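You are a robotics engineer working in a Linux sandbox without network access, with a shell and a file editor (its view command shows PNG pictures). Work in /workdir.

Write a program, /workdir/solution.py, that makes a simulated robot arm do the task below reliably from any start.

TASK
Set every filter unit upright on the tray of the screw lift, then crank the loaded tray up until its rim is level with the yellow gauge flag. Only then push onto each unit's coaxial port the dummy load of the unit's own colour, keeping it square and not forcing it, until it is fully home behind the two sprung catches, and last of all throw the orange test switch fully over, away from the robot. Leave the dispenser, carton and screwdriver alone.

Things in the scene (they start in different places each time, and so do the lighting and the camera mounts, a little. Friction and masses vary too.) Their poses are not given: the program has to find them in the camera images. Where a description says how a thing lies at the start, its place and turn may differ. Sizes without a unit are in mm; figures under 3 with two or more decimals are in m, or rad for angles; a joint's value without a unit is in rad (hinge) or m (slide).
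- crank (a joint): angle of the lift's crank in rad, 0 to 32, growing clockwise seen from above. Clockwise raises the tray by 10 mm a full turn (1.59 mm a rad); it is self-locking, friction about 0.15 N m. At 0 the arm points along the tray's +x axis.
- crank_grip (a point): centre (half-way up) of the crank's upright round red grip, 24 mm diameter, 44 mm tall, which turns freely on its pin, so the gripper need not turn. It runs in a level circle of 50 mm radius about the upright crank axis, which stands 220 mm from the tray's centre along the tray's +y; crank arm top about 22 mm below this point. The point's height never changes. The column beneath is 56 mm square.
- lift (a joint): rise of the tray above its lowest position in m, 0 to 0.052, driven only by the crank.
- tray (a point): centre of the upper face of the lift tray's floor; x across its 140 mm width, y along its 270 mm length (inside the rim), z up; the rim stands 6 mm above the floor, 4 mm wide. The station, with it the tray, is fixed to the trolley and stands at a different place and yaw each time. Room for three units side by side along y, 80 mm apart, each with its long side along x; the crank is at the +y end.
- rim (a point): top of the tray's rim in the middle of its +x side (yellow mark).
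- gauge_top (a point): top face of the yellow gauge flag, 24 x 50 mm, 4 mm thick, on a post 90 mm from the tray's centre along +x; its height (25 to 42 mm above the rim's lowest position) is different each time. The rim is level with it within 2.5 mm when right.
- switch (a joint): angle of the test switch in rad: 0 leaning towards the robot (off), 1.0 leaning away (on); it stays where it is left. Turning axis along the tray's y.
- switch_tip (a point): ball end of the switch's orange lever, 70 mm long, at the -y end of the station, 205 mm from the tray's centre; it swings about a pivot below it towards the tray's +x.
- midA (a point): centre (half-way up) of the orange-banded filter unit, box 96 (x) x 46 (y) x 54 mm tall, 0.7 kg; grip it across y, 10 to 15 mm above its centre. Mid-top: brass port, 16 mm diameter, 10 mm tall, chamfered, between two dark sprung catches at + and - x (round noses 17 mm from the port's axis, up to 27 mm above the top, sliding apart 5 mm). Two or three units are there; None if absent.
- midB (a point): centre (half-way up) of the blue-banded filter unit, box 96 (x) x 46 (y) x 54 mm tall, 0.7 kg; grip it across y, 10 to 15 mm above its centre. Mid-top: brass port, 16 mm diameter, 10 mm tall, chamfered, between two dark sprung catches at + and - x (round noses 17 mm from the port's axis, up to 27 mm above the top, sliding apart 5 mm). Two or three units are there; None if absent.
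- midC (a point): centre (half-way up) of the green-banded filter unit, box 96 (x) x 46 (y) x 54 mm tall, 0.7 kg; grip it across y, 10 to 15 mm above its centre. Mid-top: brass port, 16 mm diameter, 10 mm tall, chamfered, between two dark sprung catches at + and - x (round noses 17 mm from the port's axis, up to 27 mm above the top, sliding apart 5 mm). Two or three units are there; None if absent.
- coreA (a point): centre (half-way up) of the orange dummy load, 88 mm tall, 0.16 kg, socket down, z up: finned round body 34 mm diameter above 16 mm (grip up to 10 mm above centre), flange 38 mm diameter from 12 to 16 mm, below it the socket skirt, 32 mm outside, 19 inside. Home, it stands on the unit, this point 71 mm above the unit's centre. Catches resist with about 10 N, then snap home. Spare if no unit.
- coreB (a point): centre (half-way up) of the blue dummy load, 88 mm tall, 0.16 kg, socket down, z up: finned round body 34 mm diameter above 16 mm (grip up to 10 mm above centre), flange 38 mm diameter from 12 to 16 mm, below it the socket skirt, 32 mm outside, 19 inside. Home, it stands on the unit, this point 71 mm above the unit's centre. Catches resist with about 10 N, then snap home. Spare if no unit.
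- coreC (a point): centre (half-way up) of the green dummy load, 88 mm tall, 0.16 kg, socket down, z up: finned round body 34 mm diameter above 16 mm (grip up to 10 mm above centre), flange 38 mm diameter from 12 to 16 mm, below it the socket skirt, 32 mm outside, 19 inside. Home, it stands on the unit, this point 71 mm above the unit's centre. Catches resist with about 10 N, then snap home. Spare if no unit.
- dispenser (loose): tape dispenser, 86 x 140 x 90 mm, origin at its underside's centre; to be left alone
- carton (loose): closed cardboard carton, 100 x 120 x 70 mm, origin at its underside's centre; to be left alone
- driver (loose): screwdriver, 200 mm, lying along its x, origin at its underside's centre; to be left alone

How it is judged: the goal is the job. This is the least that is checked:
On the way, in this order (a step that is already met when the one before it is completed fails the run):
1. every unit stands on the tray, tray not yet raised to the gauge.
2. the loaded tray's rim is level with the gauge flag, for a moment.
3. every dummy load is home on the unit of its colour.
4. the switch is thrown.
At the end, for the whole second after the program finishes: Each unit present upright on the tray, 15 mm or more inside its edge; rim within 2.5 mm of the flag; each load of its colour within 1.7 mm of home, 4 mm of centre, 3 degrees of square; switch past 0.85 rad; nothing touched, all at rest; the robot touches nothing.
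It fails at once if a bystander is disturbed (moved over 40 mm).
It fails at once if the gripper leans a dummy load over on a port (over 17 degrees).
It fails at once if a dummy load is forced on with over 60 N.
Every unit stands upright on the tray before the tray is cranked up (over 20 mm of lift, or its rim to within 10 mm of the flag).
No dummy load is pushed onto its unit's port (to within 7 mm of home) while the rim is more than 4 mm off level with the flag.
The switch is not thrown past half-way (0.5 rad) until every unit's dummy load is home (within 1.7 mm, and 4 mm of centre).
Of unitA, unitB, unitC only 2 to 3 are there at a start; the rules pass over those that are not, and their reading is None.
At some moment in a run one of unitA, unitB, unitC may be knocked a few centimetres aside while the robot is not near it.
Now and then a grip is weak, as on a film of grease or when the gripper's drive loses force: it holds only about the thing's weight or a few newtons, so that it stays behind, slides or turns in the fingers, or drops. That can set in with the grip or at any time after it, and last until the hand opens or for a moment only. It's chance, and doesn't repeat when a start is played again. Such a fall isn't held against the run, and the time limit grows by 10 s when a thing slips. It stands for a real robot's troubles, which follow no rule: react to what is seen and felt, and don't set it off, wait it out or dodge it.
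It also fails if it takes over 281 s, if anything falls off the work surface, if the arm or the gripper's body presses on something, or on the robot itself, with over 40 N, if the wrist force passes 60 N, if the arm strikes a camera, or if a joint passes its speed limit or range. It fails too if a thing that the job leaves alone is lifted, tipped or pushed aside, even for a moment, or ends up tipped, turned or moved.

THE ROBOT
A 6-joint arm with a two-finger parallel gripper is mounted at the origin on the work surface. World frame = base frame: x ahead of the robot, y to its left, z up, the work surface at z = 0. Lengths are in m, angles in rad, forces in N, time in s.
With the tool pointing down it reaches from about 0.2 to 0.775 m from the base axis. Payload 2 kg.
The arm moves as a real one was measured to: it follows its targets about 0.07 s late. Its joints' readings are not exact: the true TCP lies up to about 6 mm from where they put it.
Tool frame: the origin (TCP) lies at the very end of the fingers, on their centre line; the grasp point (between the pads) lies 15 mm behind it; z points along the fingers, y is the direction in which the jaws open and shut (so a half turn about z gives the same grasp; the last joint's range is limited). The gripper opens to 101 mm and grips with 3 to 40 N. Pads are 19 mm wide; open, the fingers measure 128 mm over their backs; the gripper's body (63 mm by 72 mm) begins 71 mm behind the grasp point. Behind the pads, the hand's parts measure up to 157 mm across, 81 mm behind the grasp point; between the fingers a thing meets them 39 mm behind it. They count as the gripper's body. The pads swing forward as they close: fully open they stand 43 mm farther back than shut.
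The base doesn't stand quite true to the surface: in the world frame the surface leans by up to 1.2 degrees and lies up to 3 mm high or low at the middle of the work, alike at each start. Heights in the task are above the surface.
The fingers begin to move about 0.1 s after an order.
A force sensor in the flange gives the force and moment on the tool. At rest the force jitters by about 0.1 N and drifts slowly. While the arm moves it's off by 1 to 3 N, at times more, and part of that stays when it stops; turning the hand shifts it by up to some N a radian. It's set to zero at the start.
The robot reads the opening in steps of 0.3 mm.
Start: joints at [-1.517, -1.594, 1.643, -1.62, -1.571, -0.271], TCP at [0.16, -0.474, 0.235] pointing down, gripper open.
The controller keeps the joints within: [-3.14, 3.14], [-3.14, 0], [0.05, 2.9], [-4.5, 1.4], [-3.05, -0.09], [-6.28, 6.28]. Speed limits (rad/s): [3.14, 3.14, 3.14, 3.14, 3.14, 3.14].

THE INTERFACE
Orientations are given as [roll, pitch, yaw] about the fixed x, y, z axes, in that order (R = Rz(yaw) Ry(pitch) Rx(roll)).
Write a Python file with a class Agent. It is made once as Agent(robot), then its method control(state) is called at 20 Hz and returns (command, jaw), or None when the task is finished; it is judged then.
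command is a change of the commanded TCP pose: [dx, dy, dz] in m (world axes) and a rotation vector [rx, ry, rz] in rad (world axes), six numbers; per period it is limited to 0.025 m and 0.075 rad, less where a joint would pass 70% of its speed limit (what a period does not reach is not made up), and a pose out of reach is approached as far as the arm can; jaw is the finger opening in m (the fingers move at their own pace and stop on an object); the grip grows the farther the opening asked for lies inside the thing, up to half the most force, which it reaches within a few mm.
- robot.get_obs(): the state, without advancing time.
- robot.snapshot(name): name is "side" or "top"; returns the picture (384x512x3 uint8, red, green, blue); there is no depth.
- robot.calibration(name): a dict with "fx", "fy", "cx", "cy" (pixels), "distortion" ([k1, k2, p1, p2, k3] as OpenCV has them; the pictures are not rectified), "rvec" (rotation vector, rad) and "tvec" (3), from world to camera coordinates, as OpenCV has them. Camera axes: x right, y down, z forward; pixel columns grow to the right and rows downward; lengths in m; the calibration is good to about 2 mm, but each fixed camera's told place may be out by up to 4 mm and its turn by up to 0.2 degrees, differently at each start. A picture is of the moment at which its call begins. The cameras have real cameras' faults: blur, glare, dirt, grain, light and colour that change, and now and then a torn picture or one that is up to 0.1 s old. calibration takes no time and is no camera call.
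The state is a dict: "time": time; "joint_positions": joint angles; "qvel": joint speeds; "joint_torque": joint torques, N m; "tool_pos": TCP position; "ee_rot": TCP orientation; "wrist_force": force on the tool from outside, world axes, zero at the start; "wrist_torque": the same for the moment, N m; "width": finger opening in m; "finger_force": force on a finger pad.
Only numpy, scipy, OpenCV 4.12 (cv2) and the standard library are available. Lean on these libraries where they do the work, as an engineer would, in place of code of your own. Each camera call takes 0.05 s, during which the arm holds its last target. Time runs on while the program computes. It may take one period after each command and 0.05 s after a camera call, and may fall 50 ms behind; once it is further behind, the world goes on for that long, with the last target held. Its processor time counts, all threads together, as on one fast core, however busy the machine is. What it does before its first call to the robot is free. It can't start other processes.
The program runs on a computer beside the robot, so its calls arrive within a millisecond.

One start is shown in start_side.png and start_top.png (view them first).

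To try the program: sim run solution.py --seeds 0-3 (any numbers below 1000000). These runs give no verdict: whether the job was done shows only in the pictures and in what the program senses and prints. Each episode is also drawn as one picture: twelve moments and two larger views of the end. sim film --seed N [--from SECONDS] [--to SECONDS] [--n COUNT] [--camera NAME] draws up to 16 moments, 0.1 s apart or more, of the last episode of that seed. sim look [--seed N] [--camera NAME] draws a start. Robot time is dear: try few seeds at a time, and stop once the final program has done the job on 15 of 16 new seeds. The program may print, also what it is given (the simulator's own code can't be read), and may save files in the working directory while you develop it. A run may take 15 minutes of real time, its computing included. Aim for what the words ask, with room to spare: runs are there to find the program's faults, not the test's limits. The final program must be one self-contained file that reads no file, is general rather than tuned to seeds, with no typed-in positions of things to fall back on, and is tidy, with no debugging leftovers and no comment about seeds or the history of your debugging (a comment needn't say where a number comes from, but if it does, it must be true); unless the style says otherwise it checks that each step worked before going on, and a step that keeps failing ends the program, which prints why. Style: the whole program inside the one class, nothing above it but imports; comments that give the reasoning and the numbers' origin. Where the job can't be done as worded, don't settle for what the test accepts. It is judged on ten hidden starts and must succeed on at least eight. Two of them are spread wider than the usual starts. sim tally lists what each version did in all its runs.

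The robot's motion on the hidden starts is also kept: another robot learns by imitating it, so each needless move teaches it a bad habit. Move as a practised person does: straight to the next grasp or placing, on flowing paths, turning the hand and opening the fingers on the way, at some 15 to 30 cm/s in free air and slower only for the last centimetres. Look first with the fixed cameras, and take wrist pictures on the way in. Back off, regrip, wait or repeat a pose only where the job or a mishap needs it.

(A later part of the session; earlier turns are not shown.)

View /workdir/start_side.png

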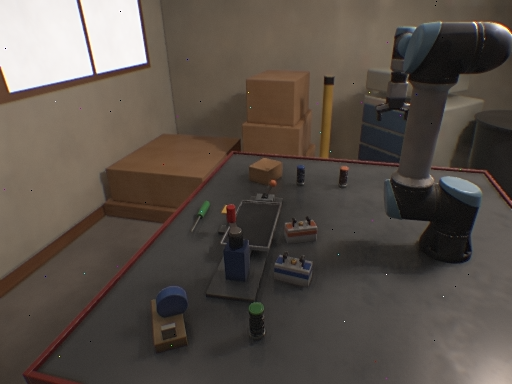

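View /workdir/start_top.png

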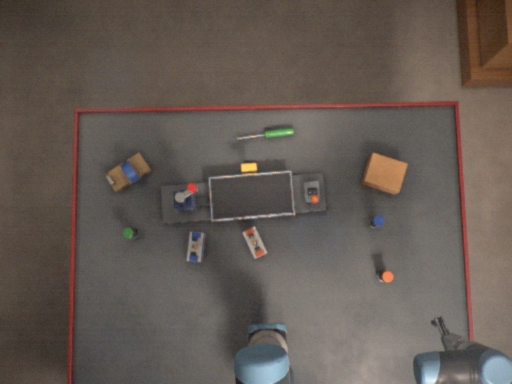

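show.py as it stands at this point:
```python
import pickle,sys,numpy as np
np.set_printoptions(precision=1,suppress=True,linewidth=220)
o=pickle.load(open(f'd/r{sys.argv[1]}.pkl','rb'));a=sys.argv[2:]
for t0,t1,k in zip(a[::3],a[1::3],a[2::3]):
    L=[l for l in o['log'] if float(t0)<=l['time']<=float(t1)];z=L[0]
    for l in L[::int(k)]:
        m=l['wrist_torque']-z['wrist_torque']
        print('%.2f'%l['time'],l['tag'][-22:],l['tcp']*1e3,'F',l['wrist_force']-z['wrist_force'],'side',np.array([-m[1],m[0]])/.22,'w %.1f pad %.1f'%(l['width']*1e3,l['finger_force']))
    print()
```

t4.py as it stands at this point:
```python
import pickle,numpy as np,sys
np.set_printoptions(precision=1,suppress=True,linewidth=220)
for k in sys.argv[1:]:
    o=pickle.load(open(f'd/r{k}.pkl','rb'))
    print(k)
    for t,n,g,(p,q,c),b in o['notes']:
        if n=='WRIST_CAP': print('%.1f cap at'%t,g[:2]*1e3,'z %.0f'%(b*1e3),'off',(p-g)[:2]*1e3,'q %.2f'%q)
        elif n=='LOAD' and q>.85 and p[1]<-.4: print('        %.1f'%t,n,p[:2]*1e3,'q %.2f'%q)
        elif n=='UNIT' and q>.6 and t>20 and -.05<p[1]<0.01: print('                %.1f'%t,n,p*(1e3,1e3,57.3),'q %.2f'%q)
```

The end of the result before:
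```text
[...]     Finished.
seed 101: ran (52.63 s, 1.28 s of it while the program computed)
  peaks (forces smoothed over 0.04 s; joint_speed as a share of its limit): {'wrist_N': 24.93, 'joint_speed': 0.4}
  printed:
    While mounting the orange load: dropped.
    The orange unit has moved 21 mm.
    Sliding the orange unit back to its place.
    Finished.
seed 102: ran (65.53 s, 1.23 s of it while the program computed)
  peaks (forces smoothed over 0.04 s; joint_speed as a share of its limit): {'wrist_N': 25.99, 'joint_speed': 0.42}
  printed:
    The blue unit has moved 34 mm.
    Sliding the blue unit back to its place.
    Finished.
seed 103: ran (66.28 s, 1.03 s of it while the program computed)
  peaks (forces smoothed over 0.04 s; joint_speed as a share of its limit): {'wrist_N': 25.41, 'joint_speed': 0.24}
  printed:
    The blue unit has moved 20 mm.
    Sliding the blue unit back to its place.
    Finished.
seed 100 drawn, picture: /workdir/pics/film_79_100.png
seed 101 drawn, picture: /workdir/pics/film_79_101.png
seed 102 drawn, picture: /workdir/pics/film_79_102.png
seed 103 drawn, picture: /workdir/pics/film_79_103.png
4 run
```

```bash
cd /workdir && cat > ends.py <<'E'
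import cv2,sys,glob,numpy as np,os
T=[]
for s in sys.argv[1:]:
    f=max(glob.glob(f'pics/film_*_{s}.png'),key=os.path.getmtime);im=cv2.imread(f)
    top=im[800:1000,130:480];side=im[830:1030,770:1000]
    t=cv2.resize(np.hstack([top,side]),None,fx=1.6,fy=1.6,interpolation=cv2.INTER_CUBIC);cv2.putText(t,s,(5,25),0,.9,(0,255,255),2);T.append(t)
if len(T)%2:T.append(T[0]*0)
cv2.imwrite('d/a.png',np.vstack([np.hstack(T[i:i+2]) for i in range(0,len(T),2)]))
E
python3 ends.py 100 101 102 103
```

View /workdir/d/a.png

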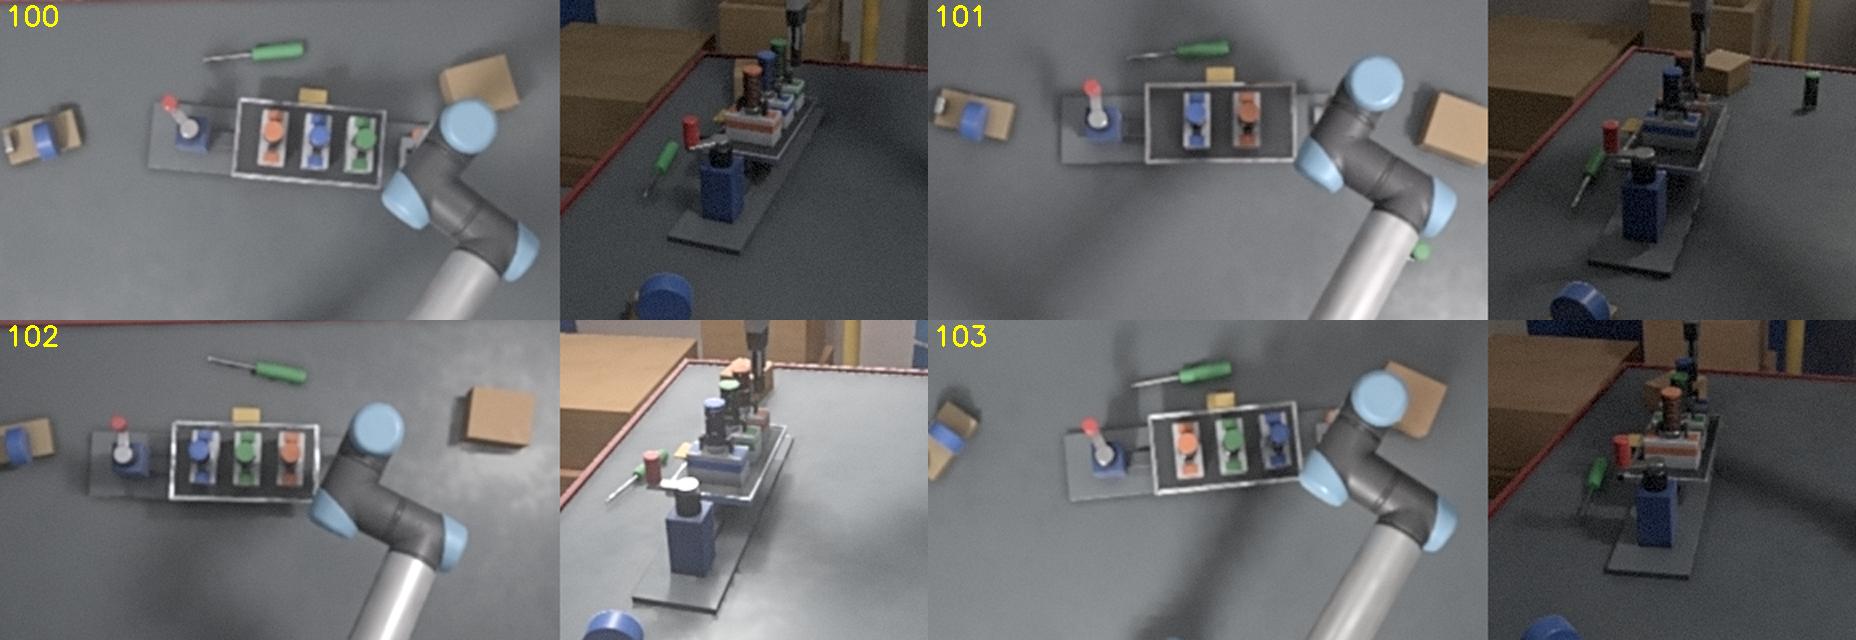

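```bash
cd /workdir && sim run solution.py --seeds 104-107 | grep -v drawn; python3 ends.py 104 105 106 107
```

View /workdir/d/a.png

```text
seed 104: ran (56.72 s, 1.07 s of it while the program computed)
  peaks (forces smoothed over 0.04 s; joint_speed as a share of its limit): {'wrist_N': 26.14, 'joint_speed': 0.33}
  printed:
    The orange unit has moved 36 mm.
    The orange unit has moved 7 mm.
    Sliding the orange unit back to its place.
    The orange unit has moved 18 mm.
    Sliding the orange unit back to its place.
    Finished.
seed 105: ran (65.55 s, 1.0 s of it while the program computed)
  peaks (forces smoothed over 0.04 s; joint_speed as a share of its limit): {'wrist_N': 25.77, 'joint_speed': 0.49}
  printed:
    The blue unit has moved 29 mm.
    Sliding the blue unit back to its place.
    Finished.
seed 106: ran (44.14 s, 0.94 s of it while the program computed)
  peaks (forces smoothed over 0.04 s; joint_speed as a share of its limit): {'wrist_N': 27.22, 'joint_speed': 0.28}
  printed:
    Finished.
seed 107: ran (45.03 s, 0.97 s of it while the program computed)
  peaks (forces smoothed over 0.04 s; joint_speed as a share of its limit): {'wrist_N': 25.71, 'joint_speed': 0.3}
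  printed:
    The blue unit has moved 5 mm.
    Finished.
4 run
```

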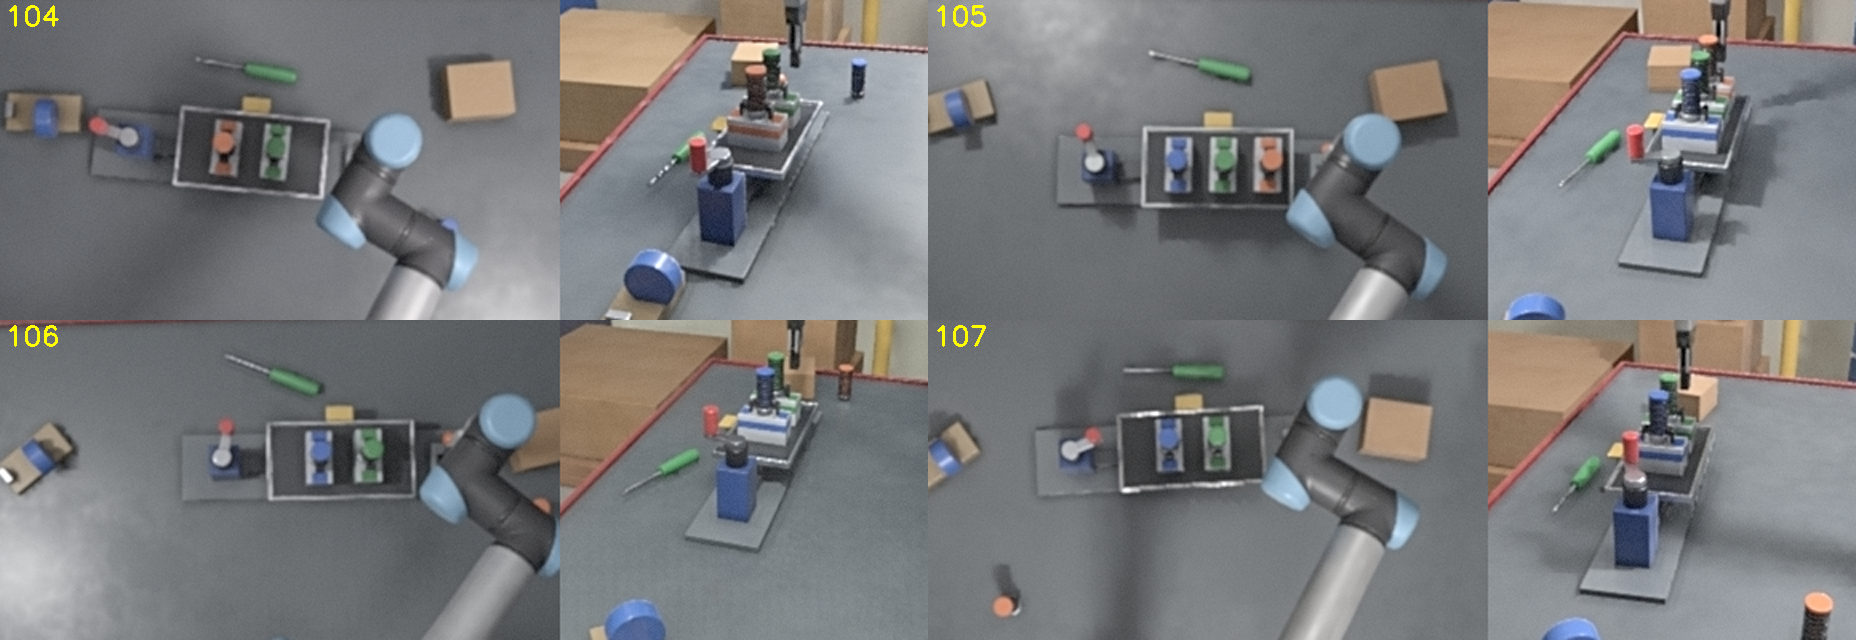

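```bash
cd /workdir && sim run solution.py --seeds 108-111 | grep -v drawn; python3 ends.py 108 109 110 111
```

View /workdir/d/a.png

```text
seed 108: ran (59.91 s, 0.96 s of it while the program computed)
  peaks (forces smoothed over 0.04 s; joint_speed as a share of its limit): {'wrist_N': 26.34, 'joint_speed': 0.24}
  printed:
    The blue unit has moved 36 mm.
    Finished.
seed 109: ran (55.62 s, 1.97 s of it while the program computed)
  peaks (forces smoothed over 0.04 s; joint_speed as a share of its limit): {'wrist_N': 25.69, 'joint_speed': 0.32}
  printed:
    The blue unit has moved 5 mm.
    While mounting the blue load: it did not snap home.
    The blue load has moved 11 mm.
    Sliding the blue unit back to its place.
    While mounting the blue load: no stop was felt.
    The blue load has moved 24 mm.
    Standing the blue load up.
    Stopped: the blue load has fallen where the fingers have no room.
seed 110: ran (44.87 s, 1.12 s of it while the program computed)
  peaks (forces smoothed over 0.04 s; joint_speed as a share of its limit): {'wrist_N': 24.72, 'joint_speed': 0.3}
  printed:
    Finished.
seed 111: ran (54.93 s, 0.97 s of it while the program computed)
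  peaks (forces smoothed over 0.04 s; joint_speed as a share of its limit): {'wrist_N': 24.52, 'joint_speed': 0.23}
  printed:
    The orange unit has moved 70 mm.
    Sliding the orange unit back to its place.
    Finished.
4 run
```

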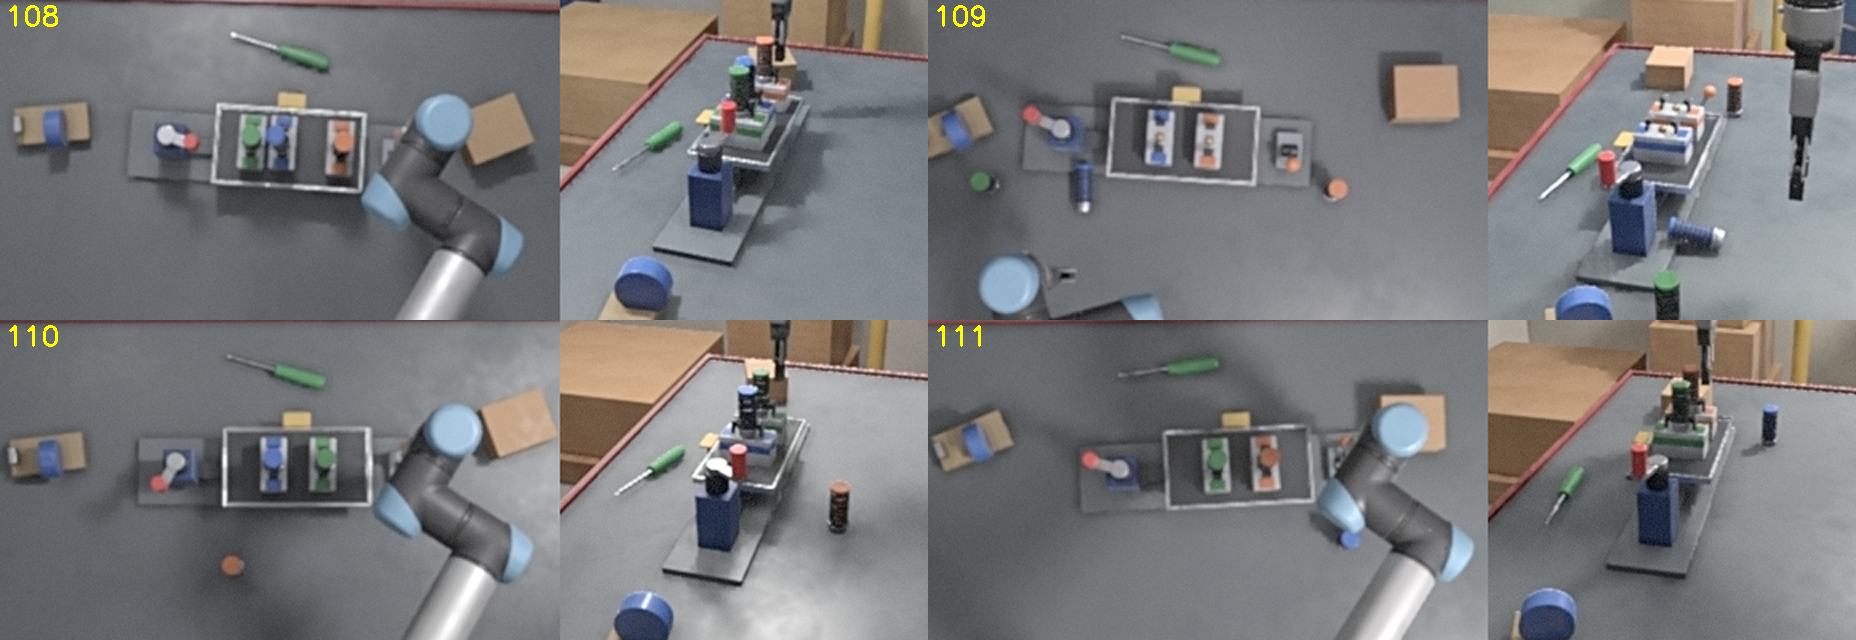

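```bash
cd /workdir && sim film --seed 109 --from 24 --to 54 --n 16 --camera side
```

```text
picture: /workdir/pics/part_4_109.png
```

View /workdir/pics/part_4_109.png

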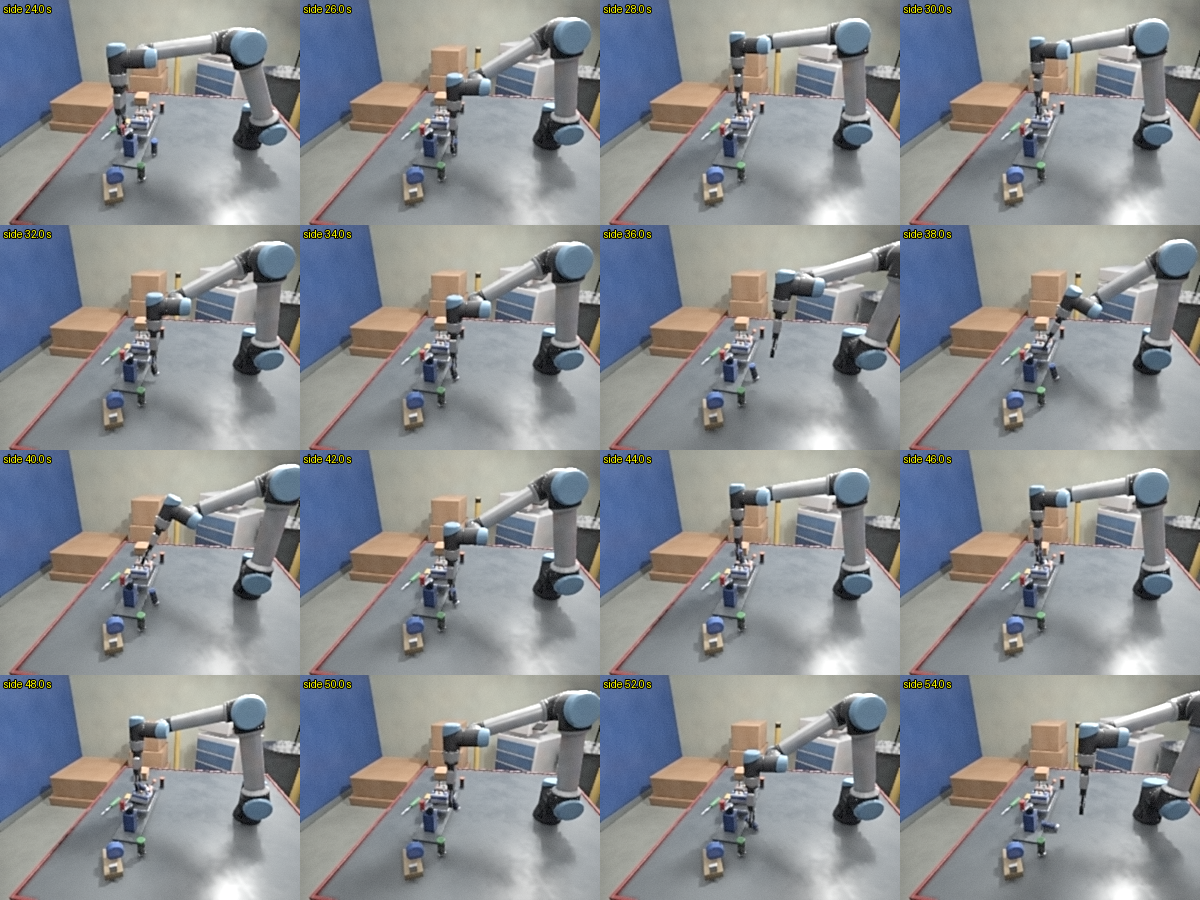

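```bash
cd /workdir && sim film --seed 109 --from 26 --to 36 --n 4 --camera side; sim film --seed 109 --from 26.5 --to 36.5 --n 4 --camera top; cat solution.py tail.py > dev.py; sim run dev.py --seeds 109
```

```text
picture: /workdir/pics/part_5_109.png
picture: /workdir/pics/part_6_109.png
seed 109: ran (43.71 s, 1.01 s of it while the program computed)
  peaks (forces smoothed over 0.04 s; joint_speed as a share of its limit): {'wrist_N': 25.91, 'joint_speed': 0.31}
  printed:
    29.4 mount e 4.0 peak 7.3 dip -0.1 gave [1.  0.2] True
    36.8 centred by [ 3.1 -0.2]
    38.1 mount e 1.3 peak 9.7 dip 1.4 gave [2.8 0. ] True
    Finished.
    key 562185 flag 78.7 [[-1.0, -45.0, -1.0], [-2.0, 48.0, -0.0]]
seed 109 drawn, picture: /workdir/pics/film_88_109.png
1 run
```

View /workdir/pics/part_5_109.png

View /workdir/pics/part_6_109.png

```bash
cd /workdir && python3 show.py 562185 25.3 29.6 2; python3 t4.py 562185 | grep cap; python3 - <<'E'
import pickle,numpy as np
o=pickle.load(open('/workdir/d/r562185.pkl','rb'))
for t,n,g,(p,q,c),b in o['notes']:
    if n in('LOAD','TRAY') and q>.8 and (p[1]>0 or n=='TRAY'): print('%.1f'%t,n,np.round(p*1e3,1),round(q,2))
E
```

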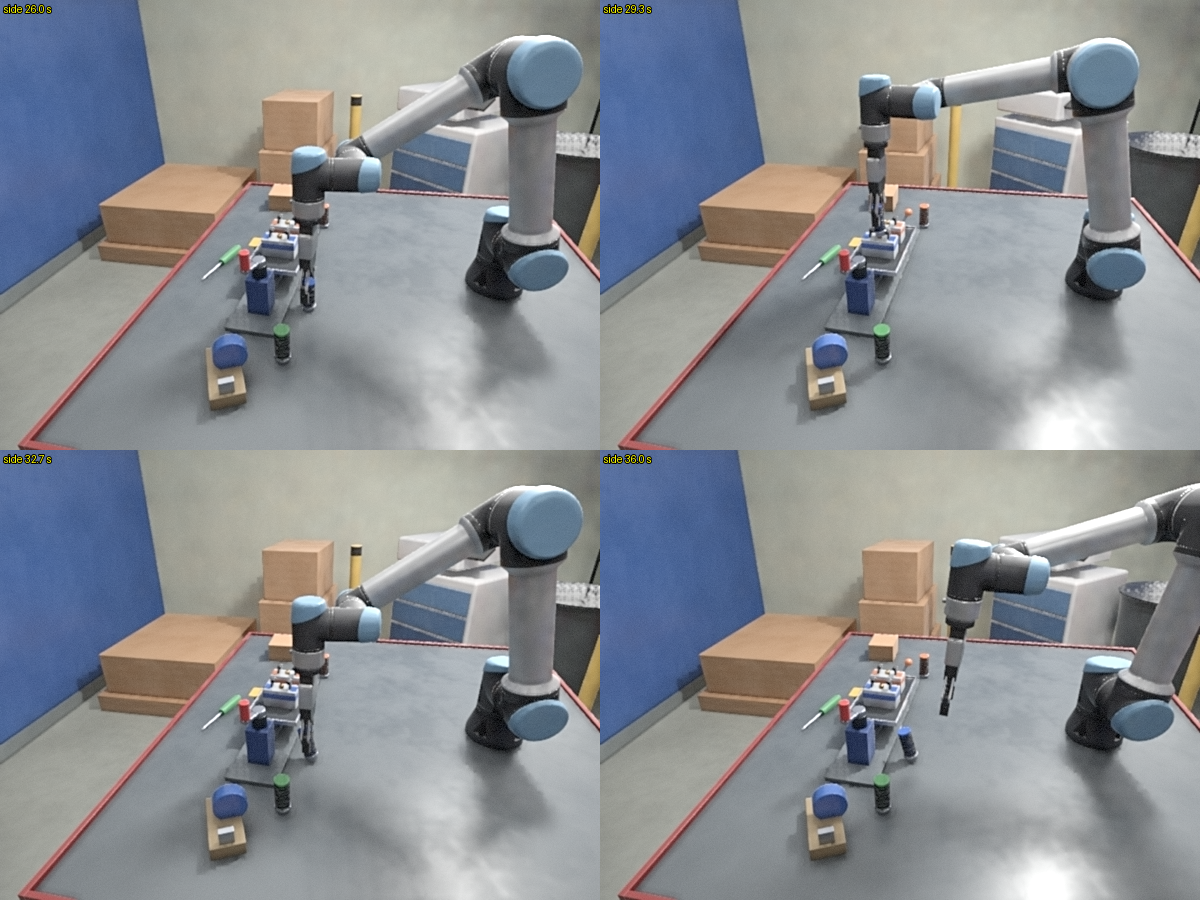

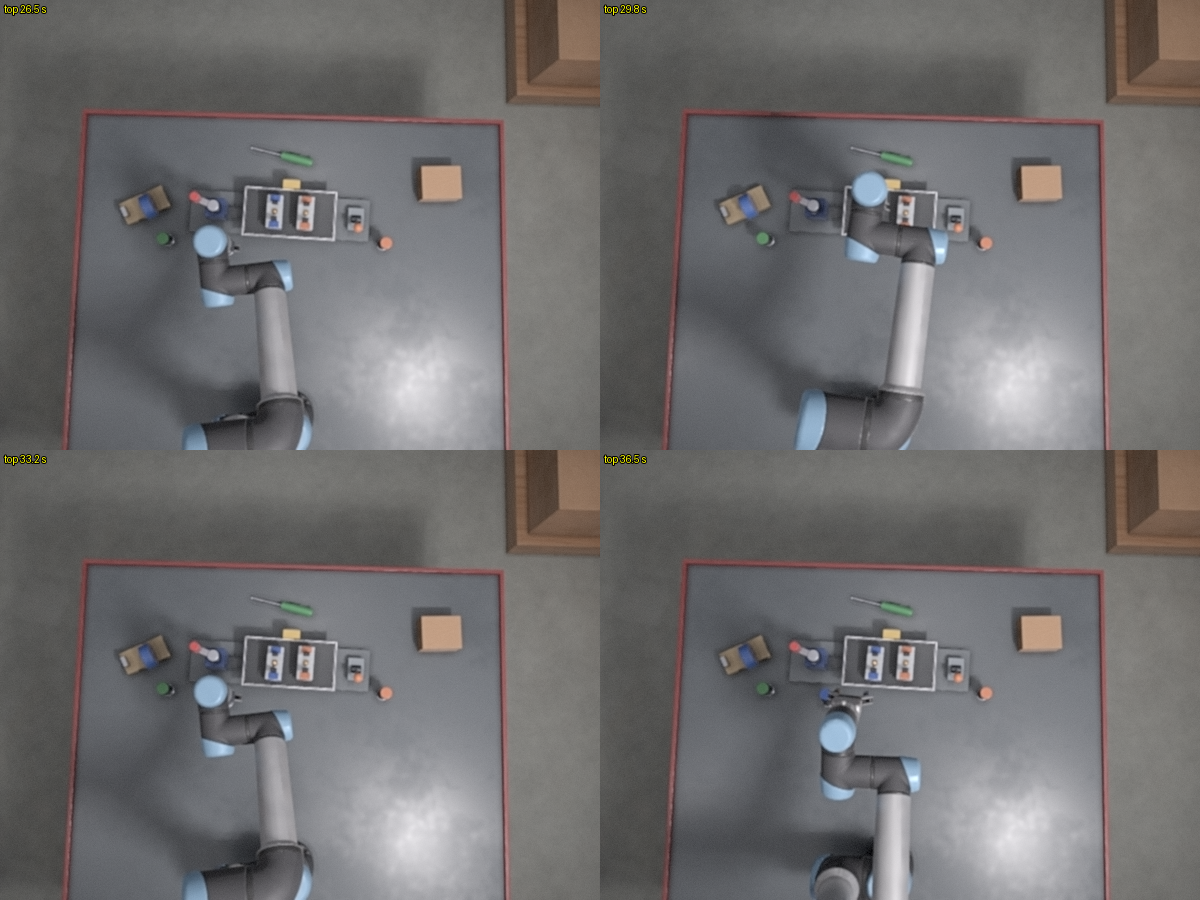

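```text
25.31 oad/pick/travel/follow [496.6 197.5  68.4] F [0. 0. 0.] side [-0.  0.] w 60.9 pad 0.0
25.41 oad/pick/travel/follow [496.5 197.5  53.5] F [-0.7 -0.5 -0.4] side [-0.1 -0. ] w 60.9 pad 0.0
25.51 oad/pick/travel/follow [496.4 197.5  43.3] F [0.1 0.4 0.5] side [-0.  0.] w 60.9 pad 0.0
25.61 oad/pick/travel/follow [496.5 197.5  37.7] F [-0.4 -0.   0.5] side [0.1 0.1] w 60.9 pad 0.0
25.71 mount_load/pick/close [496.5 197.5  35.3] F [0.2 0.1 0.7] side [-0.   0.1] w 60.9 pad 0.0
25.81 mount_load/pick/close [496.6 197.5  34.9] F [-0.1  0.4  0.3] side [0.1 0.1] w 60.9 pad 0.0
25.96 mount_load/pick/close [496.6 197.5  35. ] F [0.3 0.4 0.2] side [-0.1  0.1] w 43.4 pad 0.0
26.06 mount_load/pick/close [496.7 197.6  35.1] F [-0.5  0.6  2.9] side [-1.   0.4] w 33.2 pad 20.3
26.16 unt_load/travel/follow [496.7 197.6  35.1] F [-0.2  0.5  2.5] side [-0.7  0.6] w 33.2 pad 20.3
26.26 unt_load/travel/follow [496.5 197.6  35.5] F [-0.1 -0.3 -1.9] side [-0. -0.] w 33.2 pad 20.1
26.36 unt_load/travel/follow [496.2 197.5  40.1] F [-0.   0.7 -3.5] side [-0.2 -0.1] w 33.2 pad 20.1
26.46 unt_load/travel/follow [496.2 197.5  53.4] F [ 0.4 -0.1 -3. ] side [-0.1 -0.2] w 33.2 pad 20.1
26.56 unt_load/travel/follow [496.5 197.5  72.6] F [-0.7 -1.  -1.8] side [-0.1 -0.1] w 33.2 pad 20.1
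26.66 unt_load/travel/follow [497.1 196.8  93.9] F [-0.8  0.3 -2.3] side [-0.3  0.1] w 33.2 pad 20.1
26.76 unt_load/travel/follow [499.7 193.5 117.4] F [-1.   0.8 -2. ] side [-0.6  0.5] w 33.2 pad 20.0
26.86 unt_load/travel/follow [506.7 184.8 140.5] F [-0.   0.4 -2.1] side [-0.7  0.6] w 33.5 pad 12.4
26.96 unt_load/travel/follow [518.1 170.  159.7] F [-0.4 -0.2 -0.4] side [-0.3  0.3] w 33.2 pad 21.9
27.11 unt_load/travel/follow [533.8 149.8 179.8] F [-1.9  2.9 -3.9] side [-1.6  1.8] w 33.2 pad 21.9
27.21 unt_load/travel/follow [544.9 135.1 193.5] F [ 0.4 -0.2 -2.7] side [-0.3  0. ] w 33.2 pad 21.9
27.31 unt_load/travel/follow [559.7 116.5 206.9] F [-0.8  1.  -1.1] side [-0.4  0.2] w 33.2 pad 21.9
27.41 unt_load/travel/follow [575.6  96.  212.9] F [ 0.3  0.9 -0.6] side [-0.1  0.1] w 33.2 pad 21.9
27.51 unt_load/travel/follow [591.4  75.5 212.7] F [ 0.1 -0.  -0.4] side [ 0.5 -0.7] w 33.2 pad 21.9
27.61 unt_load/travel/follow [602.1  61.3 207.9] F [ 1.1 -1.3 -1.6] side [ 0.8 -1.2] w 33.2 pad 21.9
27.71 unt_load/travel/follow [605.6  56.6 200.5] F [ 0.7 -0.1 -1.9] side [ 0.3 -0.5] w 33.2 pad 21.9
27.81 unt_load/insert/insert [605.9  56.3 194.2] F [ 0.6 -0.1 -1.6] side [0.  0.1] w 33.2 pad 21.9
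27.91 unt_load/insert/insert [605.8  56.4 190.4] F [ 0.6 -0.4 -1.2] side [0.  0.1] w 33.2 pad 21.9
28.01 unt_load/insert/insert [605.9  56.4 187.9] F [-0.  -0.2 -1.3] side [0. 0.] w 33.2 pad 21.9
28.11 unt_load/insert/insert [605.9  56.5 185.4] F [ 0.6 -0.2 -1. ] side [-0.  0.] w 33.2 pad 21.9
28.21 unt_load/insert/insert [605.9  56.5 182.9] F [-0.3  0.  -1. ] side [0.  0.1] w 33.2 pad 21.9
28.31 unt_load/insert/insert [605.9  56.5 180.4] F [-0.2  0.2 -1.4] side [-0.1  0. ] w 33.2 pad 21.9
28.41 unt_load/insert/insert [605.9  56.5 178. ] F [0.1 0.2 2.2] side [-0.1 -0. ] w 33.2 pad 22.3
28.51 unt_load/insert/insert [606.3  56.5 177.2] F [ 1.4 -0.2  5.3] side [ 1.7 -0. ] w 33.2 pad 22.5
28.61 unt_load/insert/insert [606.5  56.5 176.2] F [ 0.4 -0.3  5.5] side [1.1 0. ] w 33.2 pad 22.5
28.71 unt_load/insert/insert [606.7  56.5 175. ] F [-0.1 -0.8  4.2] side [0.6 0. ] w 33.2 pad 22.6
28.81 unt_load/insert/insert [606.8  56.5 173.7] F [ 0.4 -0.5  3. ] side [0.8 0.1] w 33.2 pad 22.4
28.91 unt_load/insert/insert [606.8  56.5 172.3] F [-0.4 -0.3  2.9] side [0.7 0.1] w 33.2 pad 22.4
29.01 unt_load/insert/insert [607.   56.5 170.6] F [-0.3 -0.8  2. ] side [ 0.3 -0. ] w 33.2 pad 22.4
29.11 unt_load/insert/insert [607.   56.6 168.1] F [ 0.3 -0.7  0.4] side [ 0.4 -0. ] w 33.2 pad 22.2
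29.21 unt_load/insert/insert [606.9  56.6 165.3] F [ 0.3 -0.1 -1.5] side [ 1.3 -0.1] w 33.2 pad 22.0
29.31 unt_load/insert/insert [607.5  56.5 163.8] F [-5.1  0.7 19.2] side [-7.3  0.7] w 33.2 pad 23.8
29.41 mount_load/release [607.6  56.5 163.8] F [-3.4 -0.5 11.2] side [-4.3  0. ] w 33.2 pad 23.3
29.56 mount_load/release [607.   56.6 165.7] F [ 0.  -0.4 -0. ] side [-0.1 -0. ] w 38.3 pad 0.0

0.0 cap at [ 160.2 -475.8] z 235 off [  1.3 -10.6] q 0.84
3.8 cap at [ 559.4 -443. ] z 18 off [ 0.1 -9.2] q 0.93
7.2 cap at [603.6  56.5] z 67 off [-2.2 -5.7] q 0.89
10.8 cap at [ 445.3 -155.1] z 18 off [-2.  -8.2] q 0.79
13.7 cap at [603.4 -36.5] z 66 off [-1.9 -6.4] q 0.72
18.1 cap at [592.5 183.5] z 167 off [-2.  -5.1] q 0.94
23.6 cap at [622.2 277.7] z 167 off [-3.1 -6.4] q 0.95
25.8 cap at [496.6 197.5] z 35 off [-2.1 -6.6] q 0.98
29.5 cap at [607.1  56.6] z 165 off [-3.4 -5.6] q 0.88
32.4 cap at [ 522.3 -281.9] z 35 off [-1.2 -6.8] q 0.96
38.2 cap at [605.8 -36.2] z 162 off [-1.5 -6.3] q 0.69
0.0 LOAD [494.7 192.2   0. ] 0.97
0.0 LOAD [494.7 192.2   0. ] 0.97
3.8 LOAD [494.7 191.9   0. ] 0.95
7.2 LOAD [494.7 191.7   0. ] 0.95
10.8 LOAD [494.8 191.9   0. ] 0.97
13.7 LOAD [494.4 192.    0. ] 0.96
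```

```bash
cd /workdir && cat > t7.py <<'E'
import pickle,numpy as np,glob
np.set_printoptions(precision=0,suppress=True,linewidth=250)
for f in sorted(glob.glob('d/r*.pkl')):
    L=pickle.load(open(f,'rb'))['log'];last=-9
    for i,l in enumerate(L[:-12]):
        held=l['jaw']<l['width']-.004 and L[i-3]['pad' if 0 else 'finger_force']>15 and 'close' not in l['tag'] and 'release' not in l['tag']
        if held and (abs(l['finger_force']-L[i-1]['finger_force'])>3 ) and l['time']>last+1.5:
            last=l['time'];S=L[i-3:i+12]
            print(f[3:9],'%.1f'%last,l['tag'][-28:],np.array([s['finger_force'] for s in S]),np.array([s['width']*1e3 for s in S[::3]]))
E
python3 t7.py
cat > probe.py <<'E'

Dev = Agent
class Agent(Dev):
    def run(s):
        s.survey(); s.crank = -s.FLOOR / s.LIFT_PER_RAD; s.tidy = lambda: iter(())
        for unit, s.dx in zip(s.units, (0.002, -0.002, 0.001)):
            print('offset', s.dx)
            print((yield from s.mount_load(unit)))
    def port(s, unit): return Dev.port(s, unit) + s.dx * s.heading(unit.pose[2])
    def insert(s, home, along):
        s.jaw = s.width + .0001
        return (yield from Dev.insert(s, home, along))
E
cat solution.py tail.py probe.py > pb.py; sim run pb.py --seeds 22
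```

```text
117437 43.4 mount_load/travel/follow [18. 18. 18. 26. 21. 19. 19. 19. 19. 19. 19. 19. 19. 19. 19.] [34. 33. 33. 33. 33.]
163826 4.7 _down/set_down/travel/follow [21. 21. 21.  0.  0.  0.  0.  0.  0.  0.  0.  0.  0.  0.  0.] [46. 51. 66. 48. 36.]
163826 31.6 raise_tray/wind [20. 20. 20.  0.  0.  0.  0.  0.  0.  0.  0.  0.  0.  0.  0.] [23. 28. 44. 26. 19.]
163826 42.4 mount_load/travel/follow [20. 20. 20.  0.  0.  0.  0.  0.  0.  0.  0.  0.  0.  0.  0.] [33. 38. 54. 36. 24.]
171528 40.5 mount_load/travel/follow [18. 18. 18.  0.  0.  0.  0.  0.  0.  0.  0.  0.  0.  0.  0.] [34. 39. 54. 43. 25.]
171528 64.9 mount_load/travel/follow [20. 20. 20. 14. 11. 11. 11. 11.  8. 10. 10.  0.  0.  0.  0.] [33. 33. 33. 33. 24.]
248562 35.1 mount_load/travel/follow [20. 20. 20.  0.  0.  0.  0.  0.  0.  0.  0.  0.  0.  0.  0.] [33. 38. 54. 36. 24.]
525806 34.7 mount_load/travel/follow [20. 20. 20.  0.  0.  0.  0.  0.  0.  0.  0.  0.  0.  0.  0.] [33. 38. 54. 36. 24.]
525806 41.7 mount_load/travel/follow [20. 20. 20. 30. 24. 29. 17. 17. 18. 19. 24. 30. 32. 32. 31.] [30. 31. 34. 32. 33.]
525806 44.3 mount_load/follow [26. 25. 24. 15. 14. 14. 13. 13. 14. 15. 16. 17. 17. 17. 17.] [40. 40. 39. 37. 35.]
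562185 26.8 mount_load/travel/follow [20. 20. 20. 13. 12. 22. 22. 22. 22. 22. 22. 22. 22. 22. 22.] [33. 33. 33. 33. 33.]
622969 19.7 _down/set_down/travel/follow [18. 18. 18. 21. 22. 22. 22. 22. 22. 22. 22. 22. 22. 22. 22.] [46. 46. 46. 46. 46.]
622969 48.9 mount_load/insert/insert [17. 17. 17. 22. 22. 22. 22. 21. 21. 21. 22. 22. 23. 23. 24.] [34. 33. 33. 33. 33.]
729210 48.1 mount_load/travel/follow [20. 20. 20. 12. 24. 23. 23. 23. 23. 23. 23. 23. 23. 23. 23.] [33. 33. 33. 33. 33.]
876562 27.3 mount_load/travel/follow [18. 18. 18.  0.  0.  0.  0.  0.  0.  0.  0.  0.  0.  0.  0.] [34. 39. 54. 36. 24.]
seed 22: ran (47.02 s, 1.62 s of it while the program computed)
  peaks (forces smoothed over 0.04 s; joint_speed as a share of its limit): {'wrist_N': 8.36, 'joint_speed': 0.26}
  printed:
    offset 0.002
    14.7 set e -12.0 it did not land at the right height
    no stop was felt
    offset -0.002
    19.6 search orange unit
    20.7 search orange load
    21.3 tray frame [-131.  236.] -24
    The orange load has moved 758 mm.
    30.1 set e -12.0 it did not land at the right height
    no stop was felt
    offset 0.001
    33.8 tray frame [-74. 316.] -2
    The blue load has moved 84 mm.
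    45.6 set e -12.0 it did not land at the right height
    no stop was felt
    Finished.
    key 622969 flag 93.0 [[-164.0, 154.0, -25.0], [-199.0, 11.0, -21.0], [-57.0, 381.0, -7.0]]
seed 22 drawn, picture: /workdir/pics/film_89_22.png
1 run
```

```bash
cd /workdir && cat > probe.py <<'E'

Dev = Agent
class Agent(Dev):
    def run(s):
        s.survey(); s.crank = -s.FLOOR / s.LIFT_PER_RAD; s.tidy = lambda: iter(())
        for unit, s.dx in zip(s.units[:2], (0.002, -0.002)):
            print('offset', s.dx)
            r = yield from s.mount_load(unit); print(r)
            if r: return
    def port(s, unit): return Dev.port(s, unit) + s.dx * s.heading(unit.pose[2])
    def insert(s, home, along):
        s.jaw = s.width - .003
        for _ in range(40):
            if s.pad_force < 6: break
            s.jaw += .0002 if s.pad_force > 12 else .00005
            for _ in range(2): yield s.step(s.pos)
        print('pad', s.pad_force, s.jaw - s.width, 'home', home)
        return (yield from Dev.insert(s, home, along))
E
cat solution.py tail.py probe.py > pb.py; sim run pb.py --seeds 22;  python3 show.py 622969 0 40 1 | grep 'insert/insert/insert\|centre\|load/follow\|release' | awk 'NR%1==0' | head -120
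```

```text
seed 22: ran (17.69 s, 1.04 s of it while the program computed)
  peaks (forces smoothed over 0.04 s; joint_speed as a share of its limit): {'wrist_N': 4.13, 'joint_speed': 0.26}
  printed:
    offset 0.002
    pad 1.670569907873869 0.0001999999999999849 home 0.089
    16.3 set e -12.0 it did not land at the right height
    no stop was felt
    Finished.
    key 622969 flag 93.0 [[-164.0, 154.0, -25.0], [-199.0, 11.0, -21.0], [-57.0, 381.0, -7.0]]
seed 22 drawn, picture: /workdir/pics/film_90_22.png
1 run
8.73 insert/insert/insert [456.4 134.8 119.1] F [ 1.  -0.3 -1.8] side [0.2 0.4] w 33.8 pad 1.7
8.78 insert/insert/insert [456.5 134.8 119. ] F [ 0.3 -1.3  0.3] side [-0.1 -0.4] w 34.1 pad 0.4
8.83 insert/insert/insert [456.6 134.8 118.2] F [ 0.9 -1.3  0.9] side [ 0.1 -0.1] w 34.1 pad 0.0
8.88 insert/insert/insert [456.6 134.8 117.1] F [ 0.8 -1.5  1. ] side [0. 0.] w 34.1 pad 0.0
8.93 insert/insert/insert [456.5 134.7 115.8] F [ 1.2 -0.6  0.6] side [0.1 0.1] w 34.1 pad 0.0
8.98 insert/insert/insert [456.5 134.8 114.5] F [ 2.2 -1.3  0.8] side [0.2 0. ] w 34.1 pad 0.0
9.03 insert/insert/insert [456.5 134.7 113.3] F [ 1.5 -0.8  0.5] side [ 0.2 -0. ] w 34.1 pad 0.0
9.08 insert/insert/insert [456.5 134.7 112. ] F [ 1.4 -0.9  0.6] side [0.2 0. ] w 34.1 pad 0.0
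9.13 insert/insert/insert [456.6 134.7 110.8] F [ 1.7 -0.8  1.1] side [0.2 0.1] w 34.1 pad 0.0
9.18 insert/insert/insert [456.6 134.7 109.5] F [ 1.3 -0.1  1. ] side [0.2 0.1] w 34.1 pad 0.0
9.23 insert/insert/insert [456.6 134.7 108.3] F [ 1.8 -0.8  0.9] side [ 0.2 -0. ] w 34.1 pad 0.0
9.28 insert/insert/insert [456.6 134.7 107. ] F [ 1.9 -1.4  0.7] side [ 0.1 -0.1] w 34.1 pad 0.0
9.33 insert/insert/insert [456.6 134.7 105.8] F [ 2.3 -0.7  0.6] side [0.2 0. ] w 34.1 pad 0.0
9.38 insert/insert/insert [456.6 134.7 104.6] F [ 2.  -1.2  0.7] side [ 0.3 -0.1] w 34.1 pad 0.0
9.43 insert/insert/insert [456.6 134.7 103.8] F [ 2.3 -1.3  0.8] side [0.3 0. ] w 34.1 pad 0.0
9.48 insert/insert/insert [456.6 134.7 103.1] F [ 2.5 -0.9  1.1] side [0.3 0.1] w 34.1 pad 0.0
9.53 insert/insert/insert [456.7 134.7 102.6] F [ 2.3 -0.9  0.4] side [0.3 0. ] w 34.1 pad 0.0
9.58 insert/insert/insert [456.7 134.7 102. ] F [ 1.9 -0.8  1.2] side [ 0.3 -0. ] w 34.1 pad 0.0
9.63 insert/insert/insert [456.8 134.7 101.4] F [ 1.7 -0.9  1. ] side [0.2 0.1] w 34.1 pad 0.0
9.68 insert/insert/insert [456.8 134.7 100.8] F [ 1.5 -0.6  0.8] side [0.2 0. ] w 34.1 pad 0.0
9.73 insert/insert/insert [456.8 134.7 100.2] F [ 1.1 -1.   1. ] side [0.2 0.1] w 34.1 pad 0.0
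9.78 insert/insert/insert [456.8 134.7  99.6] F [ 1.3 -0.8  1. ] side [0.2 0.1] w 34.1 pad 0.0
9.83 insert/insert/insert [456.9 134.7  98.9] F [ 1.5 -0.7  1.1] side [0.2 0.1] w 34.1 pad 0.0
9.88 insert/insert/insert [456.9 134.7  97.9] F [ 1.8 -0.8  1.2] side [0.3 0.1] w 34.1 pad 0.0
9.93 insert/insert/insert [456.9 134.7  96.7] F [ 1.7 -0.6  0.9] side [0.3 0.1] w 34.1 pad 0.0
9.98 insert/insert/insert [456.9 134.7  95.4] F [ 2.  -1.2  1.2] side [0.3 0. ] w 34.1 pad 0.0
10.03 insert/insert/insert [456.9 134.7  94.1] F [ 1.7 -1.3  1. ] side [0.3 0.1] w 34.1 pad 0.0
10.08 insert/insert/insert [456.9 134.7  92.9] F [ 2.3 -0.9  0.6] side [0.2 0. ] w 34.1 pad 0.0
10.13 insert/insert/insert [457.  134.7  91.6] F [ 2.  -0.8  0.7] side [0.2 0.1] w 34.1 pad 0.0
10.18 insert/insert/insert [457.  134.7  90.4] F [ 1.3 -0.3  1.2] side [0.2 0.1] w 34.1 pad 0.0
10.23 insert/insert/insert [457.  134.7  89.1] F [ 1.8 -0.6  0.6] side [0.2 0. ] w 34.1 pad 0.1
10.28 insert/insert/insert [457.  134.7  87.9] F [ 1.4 -1.3  0.8] side [0.1 0. ] w 34.1 pad 0.1
10.33 insert/insert/insert [457.  134.7  86.6] F [ 1.3 -1.7  1.3] side [ 0.3 -0. ] w 34.1 pad 0.1
10.38 insert/insert/insert [457.1 134.7  85.4] F [ 2.  -1.6  0.3] side [ 0.2 -0.1] w 34.1 pad 0.2
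10.43 insert/insert/insert [457.1 134.7  84.1] F [ 1.6 -1.1  0.5] side [ 0.2 -0.2] w 34.1 pad 0.2
10.48 insert/insert/insert [457.1 134.6  82.9] F [ 1.5 -0.8  0.9] side [ 0.1 -0.1] w 34.1 pad 0.3
10.53 insert/insert/insert [457.1 134.6  81.6] F [ 1.3 -1.5  0.8] side [ 0.2 -0.2] w 34.1 pad 0.3
10.58 insert/insert/insert [457.1 134.6  80.4] F [ 1.5 -1.4  1. ] side [ 0.1 -0.2] w 34.1 pad 0.3
10.63 insert/insert/insert [457.1 134.6  79.1] F [ 1.3 -0.7  0.8] side [ 0.  -0.1] w 34.1 pad 0.4
10.68 insert/insert/insert [457.2 134.5  77.9] F [ 1.7 -0.3  0.9] side [ 0.2 -0.1] w 34.1 pad 0.4
16.03 _down/set_down/release [ 456.7 -537.9   23.4] F [ 2.4 -0.9  0.5] side [0.2 0. ] w 34.1 pad 0.0
16.08 _down/set_down/release [ 456.7 -537.9   22.5] F [ 2.4 -0.7  0.2] side [0.3 0. ] w 34.1 pad 0.0
```

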